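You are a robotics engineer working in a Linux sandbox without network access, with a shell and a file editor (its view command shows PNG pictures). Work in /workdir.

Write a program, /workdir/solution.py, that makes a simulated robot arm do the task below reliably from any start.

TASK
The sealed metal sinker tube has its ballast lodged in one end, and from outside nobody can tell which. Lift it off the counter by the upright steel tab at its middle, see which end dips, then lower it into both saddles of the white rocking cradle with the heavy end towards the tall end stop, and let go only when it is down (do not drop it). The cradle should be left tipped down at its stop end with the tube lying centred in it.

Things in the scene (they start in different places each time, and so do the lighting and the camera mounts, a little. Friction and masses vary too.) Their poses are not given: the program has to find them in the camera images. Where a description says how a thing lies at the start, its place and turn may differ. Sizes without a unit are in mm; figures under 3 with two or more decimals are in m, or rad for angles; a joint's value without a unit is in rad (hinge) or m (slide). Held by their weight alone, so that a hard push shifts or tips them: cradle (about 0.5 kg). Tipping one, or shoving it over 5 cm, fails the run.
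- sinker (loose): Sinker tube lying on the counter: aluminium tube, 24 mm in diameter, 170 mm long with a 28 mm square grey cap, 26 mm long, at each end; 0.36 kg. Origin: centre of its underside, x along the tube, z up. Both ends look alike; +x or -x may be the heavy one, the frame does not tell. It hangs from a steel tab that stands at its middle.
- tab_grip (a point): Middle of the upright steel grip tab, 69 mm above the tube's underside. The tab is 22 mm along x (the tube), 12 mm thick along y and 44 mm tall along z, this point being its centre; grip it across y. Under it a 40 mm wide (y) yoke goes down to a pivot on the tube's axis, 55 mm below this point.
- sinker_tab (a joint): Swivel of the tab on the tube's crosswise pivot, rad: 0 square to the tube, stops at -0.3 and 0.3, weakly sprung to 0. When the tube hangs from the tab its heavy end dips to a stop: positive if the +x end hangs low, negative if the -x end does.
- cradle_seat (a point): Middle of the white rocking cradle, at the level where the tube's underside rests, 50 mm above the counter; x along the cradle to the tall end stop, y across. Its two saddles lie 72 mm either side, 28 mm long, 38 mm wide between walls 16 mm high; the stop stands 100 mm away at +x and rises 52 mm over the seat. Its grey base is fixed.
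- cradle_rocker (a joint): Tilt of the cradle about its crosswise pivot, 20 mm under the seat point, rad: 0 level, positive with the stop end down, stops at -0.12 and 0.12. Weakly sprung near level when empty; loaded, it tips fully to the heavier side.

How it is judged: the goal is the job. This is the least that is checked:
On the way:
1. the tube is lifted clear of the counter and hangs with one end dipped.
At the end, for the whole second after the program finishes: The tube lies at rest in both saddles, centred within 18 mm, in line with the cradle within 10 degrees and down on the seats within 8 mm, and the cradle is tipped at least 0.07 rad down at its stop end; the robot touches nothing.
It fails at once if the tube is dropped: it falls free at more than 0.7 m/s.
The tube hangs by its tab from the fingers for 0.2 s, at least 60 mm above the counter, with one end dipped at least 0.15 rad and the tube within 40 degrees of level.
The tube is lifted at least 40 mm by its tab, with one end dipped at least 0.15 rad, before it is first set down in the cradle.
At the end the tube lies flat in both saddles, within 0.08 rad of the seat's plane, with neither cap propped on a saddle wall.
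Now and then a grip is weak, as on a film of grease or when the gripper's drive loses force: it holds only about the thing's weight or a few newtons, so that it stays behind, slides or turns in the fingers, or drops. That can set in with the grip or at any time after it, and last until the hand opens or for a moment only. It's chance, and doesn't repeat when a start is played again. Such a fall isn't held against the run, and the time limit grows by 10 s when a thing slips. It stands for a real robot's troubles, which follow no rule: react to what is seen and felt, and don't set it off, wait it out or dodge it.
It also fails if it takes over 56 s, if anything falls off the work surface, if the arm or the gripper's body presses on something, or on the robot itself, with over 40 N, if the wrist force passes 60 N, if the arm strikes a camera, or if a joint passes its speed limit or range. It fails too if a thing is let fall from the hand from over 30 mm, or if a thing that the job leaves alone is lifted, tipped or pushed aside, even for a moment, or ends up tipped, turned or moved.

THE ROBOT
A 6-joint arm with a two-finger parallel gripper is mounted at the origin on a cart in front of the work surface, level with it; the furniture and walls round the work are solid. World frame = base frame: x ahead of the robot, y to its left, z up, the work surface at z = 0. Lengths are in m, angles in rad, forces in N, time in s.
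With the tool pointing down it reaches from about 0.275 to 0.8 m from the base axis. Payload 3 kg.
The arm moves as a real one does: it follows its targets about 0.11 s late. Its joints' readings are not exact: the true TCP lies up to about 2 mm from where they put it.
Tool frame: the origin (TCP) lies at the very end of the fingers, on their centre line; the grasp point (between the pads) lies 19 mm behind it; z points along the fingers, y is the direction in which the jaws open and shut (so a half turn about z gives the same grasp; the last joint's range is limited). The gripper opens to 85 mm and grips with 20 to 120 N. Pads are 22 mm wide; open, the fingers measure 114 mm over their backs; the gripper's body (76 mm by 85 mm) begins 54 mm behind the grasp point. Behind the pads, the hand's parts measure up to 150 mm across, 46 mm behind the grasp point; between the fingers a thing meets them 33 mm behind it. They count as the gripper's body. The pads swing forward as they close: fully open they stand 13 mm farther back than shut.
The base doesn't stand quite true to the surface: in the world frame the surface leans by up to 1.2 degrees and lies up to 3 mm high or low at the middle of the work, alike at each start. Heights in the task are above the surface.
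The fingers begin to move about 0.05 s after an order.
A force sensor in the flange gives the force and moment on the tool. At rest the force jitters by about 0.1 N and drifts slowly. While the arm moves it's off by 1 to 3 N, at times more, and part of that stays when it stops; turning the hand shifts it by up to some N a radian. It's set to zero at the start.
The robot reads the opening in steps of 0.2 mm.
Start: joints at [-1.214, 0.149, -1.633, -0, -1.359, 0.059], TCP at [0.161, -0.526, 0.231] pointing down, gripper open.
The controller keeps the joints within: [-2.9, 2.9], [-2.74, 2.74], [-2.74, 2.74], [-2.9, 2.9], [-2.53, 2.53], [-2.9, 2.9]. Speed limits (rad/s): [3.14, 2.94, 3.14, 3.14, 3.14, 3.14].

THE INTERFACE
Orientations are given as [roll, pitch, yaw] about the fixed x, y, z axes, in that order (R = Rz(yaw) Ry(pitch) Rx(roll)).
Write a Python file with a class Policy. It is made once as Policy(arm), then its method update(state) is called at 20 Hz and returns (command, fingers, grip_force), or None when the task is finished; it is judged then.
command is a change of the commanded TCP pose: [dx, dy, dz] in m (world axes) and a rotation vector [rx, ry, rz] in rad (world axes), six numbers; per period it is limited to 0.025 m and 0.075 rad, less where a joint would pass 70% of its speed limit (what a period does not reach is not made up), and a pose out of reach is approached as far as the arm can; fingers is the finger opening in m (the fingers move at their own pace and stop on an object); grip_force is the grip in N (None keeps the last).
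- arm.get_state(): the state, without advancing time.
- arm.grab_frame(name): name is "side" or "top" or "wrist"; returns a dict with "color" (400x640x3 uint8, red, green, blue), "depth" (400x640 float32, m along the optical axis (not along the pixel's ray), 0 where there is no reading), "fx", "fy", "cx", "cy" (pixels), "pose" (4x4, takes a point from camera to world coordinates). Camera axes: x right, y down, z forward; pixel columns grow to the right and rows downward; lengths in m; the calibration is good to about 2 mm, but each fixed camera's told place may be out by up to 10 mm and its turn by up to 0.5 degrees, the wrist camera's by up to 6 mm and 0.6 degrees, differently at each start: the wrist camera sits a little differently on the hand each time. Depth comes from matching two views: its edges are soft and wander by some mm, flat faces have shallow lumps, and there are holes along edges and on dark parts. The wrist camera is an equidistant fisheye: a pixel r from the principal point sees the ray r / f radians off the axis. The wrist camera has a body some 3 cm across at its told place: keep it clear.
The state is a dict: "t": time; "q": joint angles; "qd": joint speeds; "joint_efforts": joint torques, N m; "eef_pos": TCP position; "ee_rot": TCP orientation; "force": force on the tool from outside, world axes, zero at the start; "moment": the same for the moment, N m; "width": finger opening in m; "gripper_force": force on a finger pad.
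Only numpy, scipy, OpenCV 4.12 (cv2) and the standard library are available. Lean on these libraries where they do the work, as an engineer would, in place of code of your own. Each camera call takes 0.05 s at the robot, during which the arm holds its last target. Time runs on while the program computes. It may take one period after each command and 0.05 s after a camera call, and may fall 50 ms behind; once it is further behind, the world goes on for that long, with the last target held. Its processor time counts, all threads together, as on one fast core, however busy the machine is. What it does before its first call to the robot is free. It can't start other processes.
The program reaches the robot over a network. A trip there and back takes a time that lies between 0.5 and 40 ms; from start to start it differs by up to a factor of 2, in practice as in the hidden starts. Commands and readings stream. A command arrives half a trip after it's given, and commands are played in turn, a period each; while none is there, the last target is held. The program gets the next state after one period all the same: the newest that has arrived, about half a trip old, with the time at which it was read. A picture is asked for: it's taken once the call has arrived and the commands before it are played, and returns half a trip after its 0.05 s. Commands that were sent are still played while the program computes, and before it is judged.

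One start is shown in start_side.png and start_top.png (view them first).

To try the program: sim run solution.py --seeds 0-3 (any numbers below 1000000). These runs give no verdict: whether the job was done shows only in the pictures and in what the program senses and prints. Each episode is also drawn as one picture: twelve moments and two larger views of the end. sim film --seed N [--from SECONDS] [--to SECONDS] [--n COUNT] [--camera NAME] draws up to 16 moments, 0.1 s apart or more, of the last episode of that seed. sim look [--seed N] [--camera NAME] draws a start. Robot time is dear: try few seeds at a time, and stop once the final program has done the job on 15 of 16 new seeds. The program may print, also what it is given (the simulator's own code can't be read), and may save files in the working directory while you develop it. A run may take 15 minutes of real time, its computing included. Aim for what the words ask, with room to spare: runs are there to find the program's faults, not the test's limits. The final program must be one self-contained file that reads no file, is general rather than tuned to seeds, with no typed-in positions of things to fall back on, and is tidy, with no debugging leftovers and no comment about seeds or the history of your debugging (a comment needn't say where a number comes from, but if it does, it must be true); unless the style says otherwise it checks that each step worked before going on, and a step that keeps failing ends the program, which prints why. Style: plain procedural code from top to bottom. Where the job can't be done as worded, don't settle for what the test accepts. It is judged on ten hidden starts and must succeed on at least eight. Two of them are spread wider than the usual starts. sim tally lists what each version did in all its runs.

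View /workdir/start_side.png

View /workdir/start_top.png

```bash
cd /workdir; ls -la; sim --help; sim run --help; sim look --help; sim film --help; nproc; python3 -c "import numpy, scipy, cv2; print(numpy.__version__, scipy.__version__, cv2.__version__)"
```

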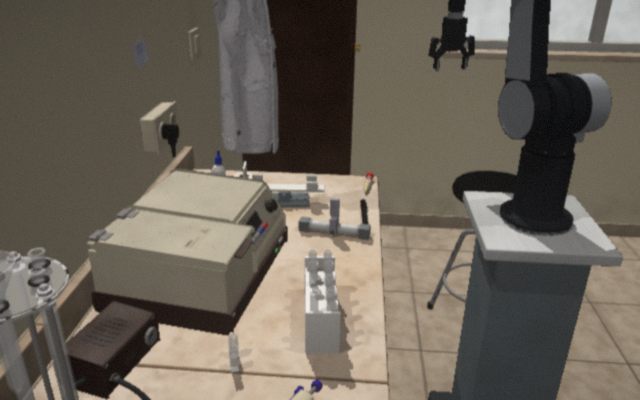

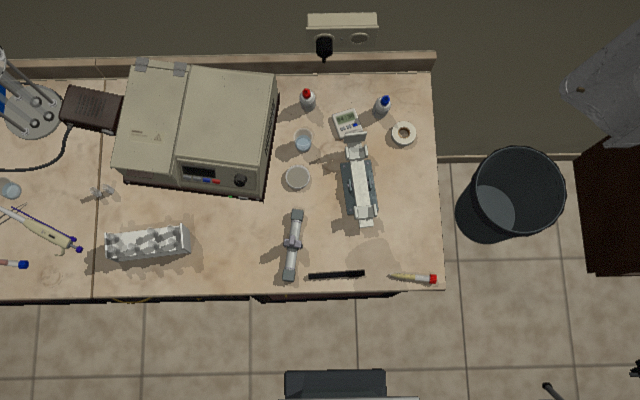

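```text
total 780
drwxr-xr-x  3 agent agent   4096 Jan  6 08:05 .
drwxr-xr-x 23 root  root    4096 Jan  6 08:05 ..
drwxr-xr-x  2 agent agent   4096 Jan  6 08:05 pics
-rw-r--r--  1 agent agent 390538 Jan  1  1970 start_side.png
-rw-r--r--  1 agent agent 393070 Jan  1  1970 start_top.png
usage: sim [-h] {run,look,film,tally} ...

positional arguments:
  {run,look,film,tally}

options:
  -h, --help            show this help message and exit
usage: sim run [-h] [--seeds SEEDS] [--film] program

positional arguments:
  program

options:
  -h, --help     show this help message and exit
  --seeds SEEDS
  --film
usage: sim look [-h] [--seed SEED] [--camera CAMERA]

options:
  -h, --help       show this help message and exit
  --seed SEED
  --camera CAMERA
usage: sim film [-h] [--seed SEED] [--from START] [--to STOP] [--n N]
                [--camera CAMERA]

options:
  -h, --help       show this help message and exit
  --seed SEED
  --from START
  --to STOP
  --n N
  --camera CAMERA
4
2.3.5 1.16.1 4.12.0
```

```bash
cd /workdir; for s in 1 2 3 4 5 6; do sim look --seed $s --camera top; done; sim look --seed 1 --camera wrist; ls pics
cat > cap.py <<'E'
import numpy as np, pickle, time
class Policy:
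    def __init__(s, arm):
        s.arm=arm
    def update(s, st):
        d={n:s.arm.grab_frame(n) for n in ("top","side","wrist")}
        d['st']=st
        print(st)
        for n in ("top","side","wrist"): print(n,{k:v for k,v in d[n].items() if k not in('color','depth')})
        pickle.dump(d,open('cap_%d.pkl'%(time.time()*1000),'wb'))
        return None
E
sim run cap.py --seeds 0-1; ls
```

```text
picture: /workdir/pics/look_1.png
picture: /workdir/pics/look_2.png
picture: /workdir/pics/look_3.png
picture: /workdir/pics/look_4.png
picture: /workdir/pics/look_5.png
picture: /workdir/pics/look_6.png
picture: /workdir/pics/look_7.png
look_1.png
look_2.png
look_3.png
look_4.png
look_5.png
look_6.png
look_7.png
seed 0: ran (1.55 s)
  peaks (forces smoothed over 0.04 s; joint_speed as a share of its limit): {'wrist_N': 0.03, 'joint_speed': 0.0}
  printed:
    {'t': 0.0, 'q': array([-1.21408699e+00,  1.49604226e-01, -1.63354092e+00,  8.44075681e-05,
           -1.35950078e+00,  5.88946334e-02]), 'qd': array([ 0.0010119 , -0.00053152, -0.00099386, -0.00164502, -0.00219966,
           -0.00019739]), 'joint_efforts': array([-3.52968725e-01, -2.52441890e+01,  2.01692912e+01, -7.34162482e-01,
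            2.33135418e-03,  3.25973183e-03]), 'eef_pos': array([ 0.16133912, -0.52554574,  0.23075236]), 'ee_rot': array([-3.14157228e+00,  1.05629937e-03, -1.27299936e+00]), 'force': array([0., 0., 0.]), 'moment': array([-5.39419678e-05, -7.58980720e-04,  4.59115331e-04]), 'gripper_force': 0.0, 'width': 0.08537399999999999}
    top {'fx': 576.9724226239038, 'fy': 576.9724226239038, 'cx': 310.4572427482403, 'cy': 202.72267045915797, 'pose': array([[-2.54773940e-04, -9.78479607e-01,  2.06343389e-01,
             3.04921078e-01],
           [-9.99988631e-01,  1.23182893e-03,  4.60663389e-03,
             7.68855102e-02],
           [-4.76167707e-03, -2.06339869e-01, -9.78468796e-01,
             1.35585843e+00],
           [ 0.00000000e+00,  0.00000000e+00,  0.00000000e+00,
             1.00000000e+00]])}
    side {'fx': 544.20275125551, 'fy': 544.20275125551, 'cx': 311.43291127864467, 'cy': 194.0507172193135, 'pose': array([[-0.99384133, -0.02413956,  0.10815124,  0.4116473 ],
           [-0.10841918,  0.41357053, -0.90399375,  1.26047778],
           [-0.02290615, -0.91015202, -0.41364068,  0.61413018],
           [ 0.        ,  0.        ,  0.        ,  1.        ]])}
    wrist {'fx': 336.61595762403226, 'fy': 336.61595762403226, 'cx': 320.7908482630643, 'cy': 203.35372875529598, 'pose': array([[-9.56216049e-01, -2.81695673e-01, -7.93625538e-02,
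             2.03843038e-01],
           [-2.92661001e-01,  9.19794421e-01,  2.61395794e-01,
            -5.84109384e-01],
           [-6.36830003e-04,  2.73177178e-01, -9.61963525e-01,
             3.74182893e-01],
           [ 0.00000000e+00,  0.00000000e+00,  0.00000000e+00,
             1.00000000e+00]])}
seed 1: ran (1.54 s)
  peaks (forces smoothed over 0.04 s; joint_speed as a share of its limit): {'wrist_N': 0.03, 'joint_speed': 0.0}
  printed:
    {'t': 0.0, 'q': array([-1.21408453e+00,  1.49606488e-01, -1.63354436e+00,  8.19508015e-05,
           -1.35950008e+00,  5.89011617e-02]), 'qd': array([-0.00047398,  0.00051592, -0.00067695, -0.00084018,  0.00193507,
            0.00167745]), 'joint_efforts': array([-3.51235091e-01, -2.52546723e+01,  2.01732480e+01, -7.32975240e-01,
            1.11655641e-02,  7.50665949e-03]), 'eef_pos': array([ 0.16133923, -0.52554436,  0.23074954]), 'ee_rot': array([-3.14157498e+00,  1.06115615e-03, -1.27300291e+00]), 'force': array([0., 0., 0.]), 'moment': array([0.00879702, 0.00586434, 0.00331481]), 'gripper_force': 0.0, 'width': 0.08537399999999999}
    top {'fx': 576.9724226239038, 'fy': 576.9724226239038, 'cx': 310.4572427482403, 'cy': 202.72267045915797, 'pose': array([[-0.0188627 , -0.98299584,  0.18265643,  0.299844  ],
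           [-0.99980248,  0.01968905,  0.00271152,  0.0677578 ],
           [-0.00626175, -0.18256921, -0.98317306,  1.3480737 ],
           [ 0.        ,  0.        ,  0.        ,  1.        ]])}
    side {'fx': 544.20275125551, 'fy': 544.20275125551, 'cx': 311.43291127864467, 'cy': 194.0507172193135, 'pose': array([[-0.9956981 , -0.02220179,  0.08995762,  0.42905204],
           [-0.09076325,  0.4289833 , -0.89874099,  1.26489036],
           [-0.01863666, -0.90303954, -0.42915296,  0.63805743],
           [ 0.        ,  0.        ,  0.        ,  1.        ]])}
    wrist {'fx': 336.61595762403226, 'fy': 336.61595762403226, 'cx': 320.7908482630643, 'cy': 203.35372875529598, 'pose': array([[-9.56216105e-01, -2.81695427e-01, -7.93627579e-02,
             2.03837551e-01],
           [-2.92660820e-01,  9.19794377e-01,  2.61396154e-01,
            -5.84110371e-01],
           [-6.36682720e-04,  2.73177582e-01, -9.61963411e-01,
             3.74181635e-01],
           [ 0.00000000e+00,  0.00000000e+00,  0.00000000e+00,
             1.00000000e+00]])}
2 run
cap.py
cap_1799222767745.pkl
cap_1799222768713.pkl
pics
start_side.png
start_top.png
```

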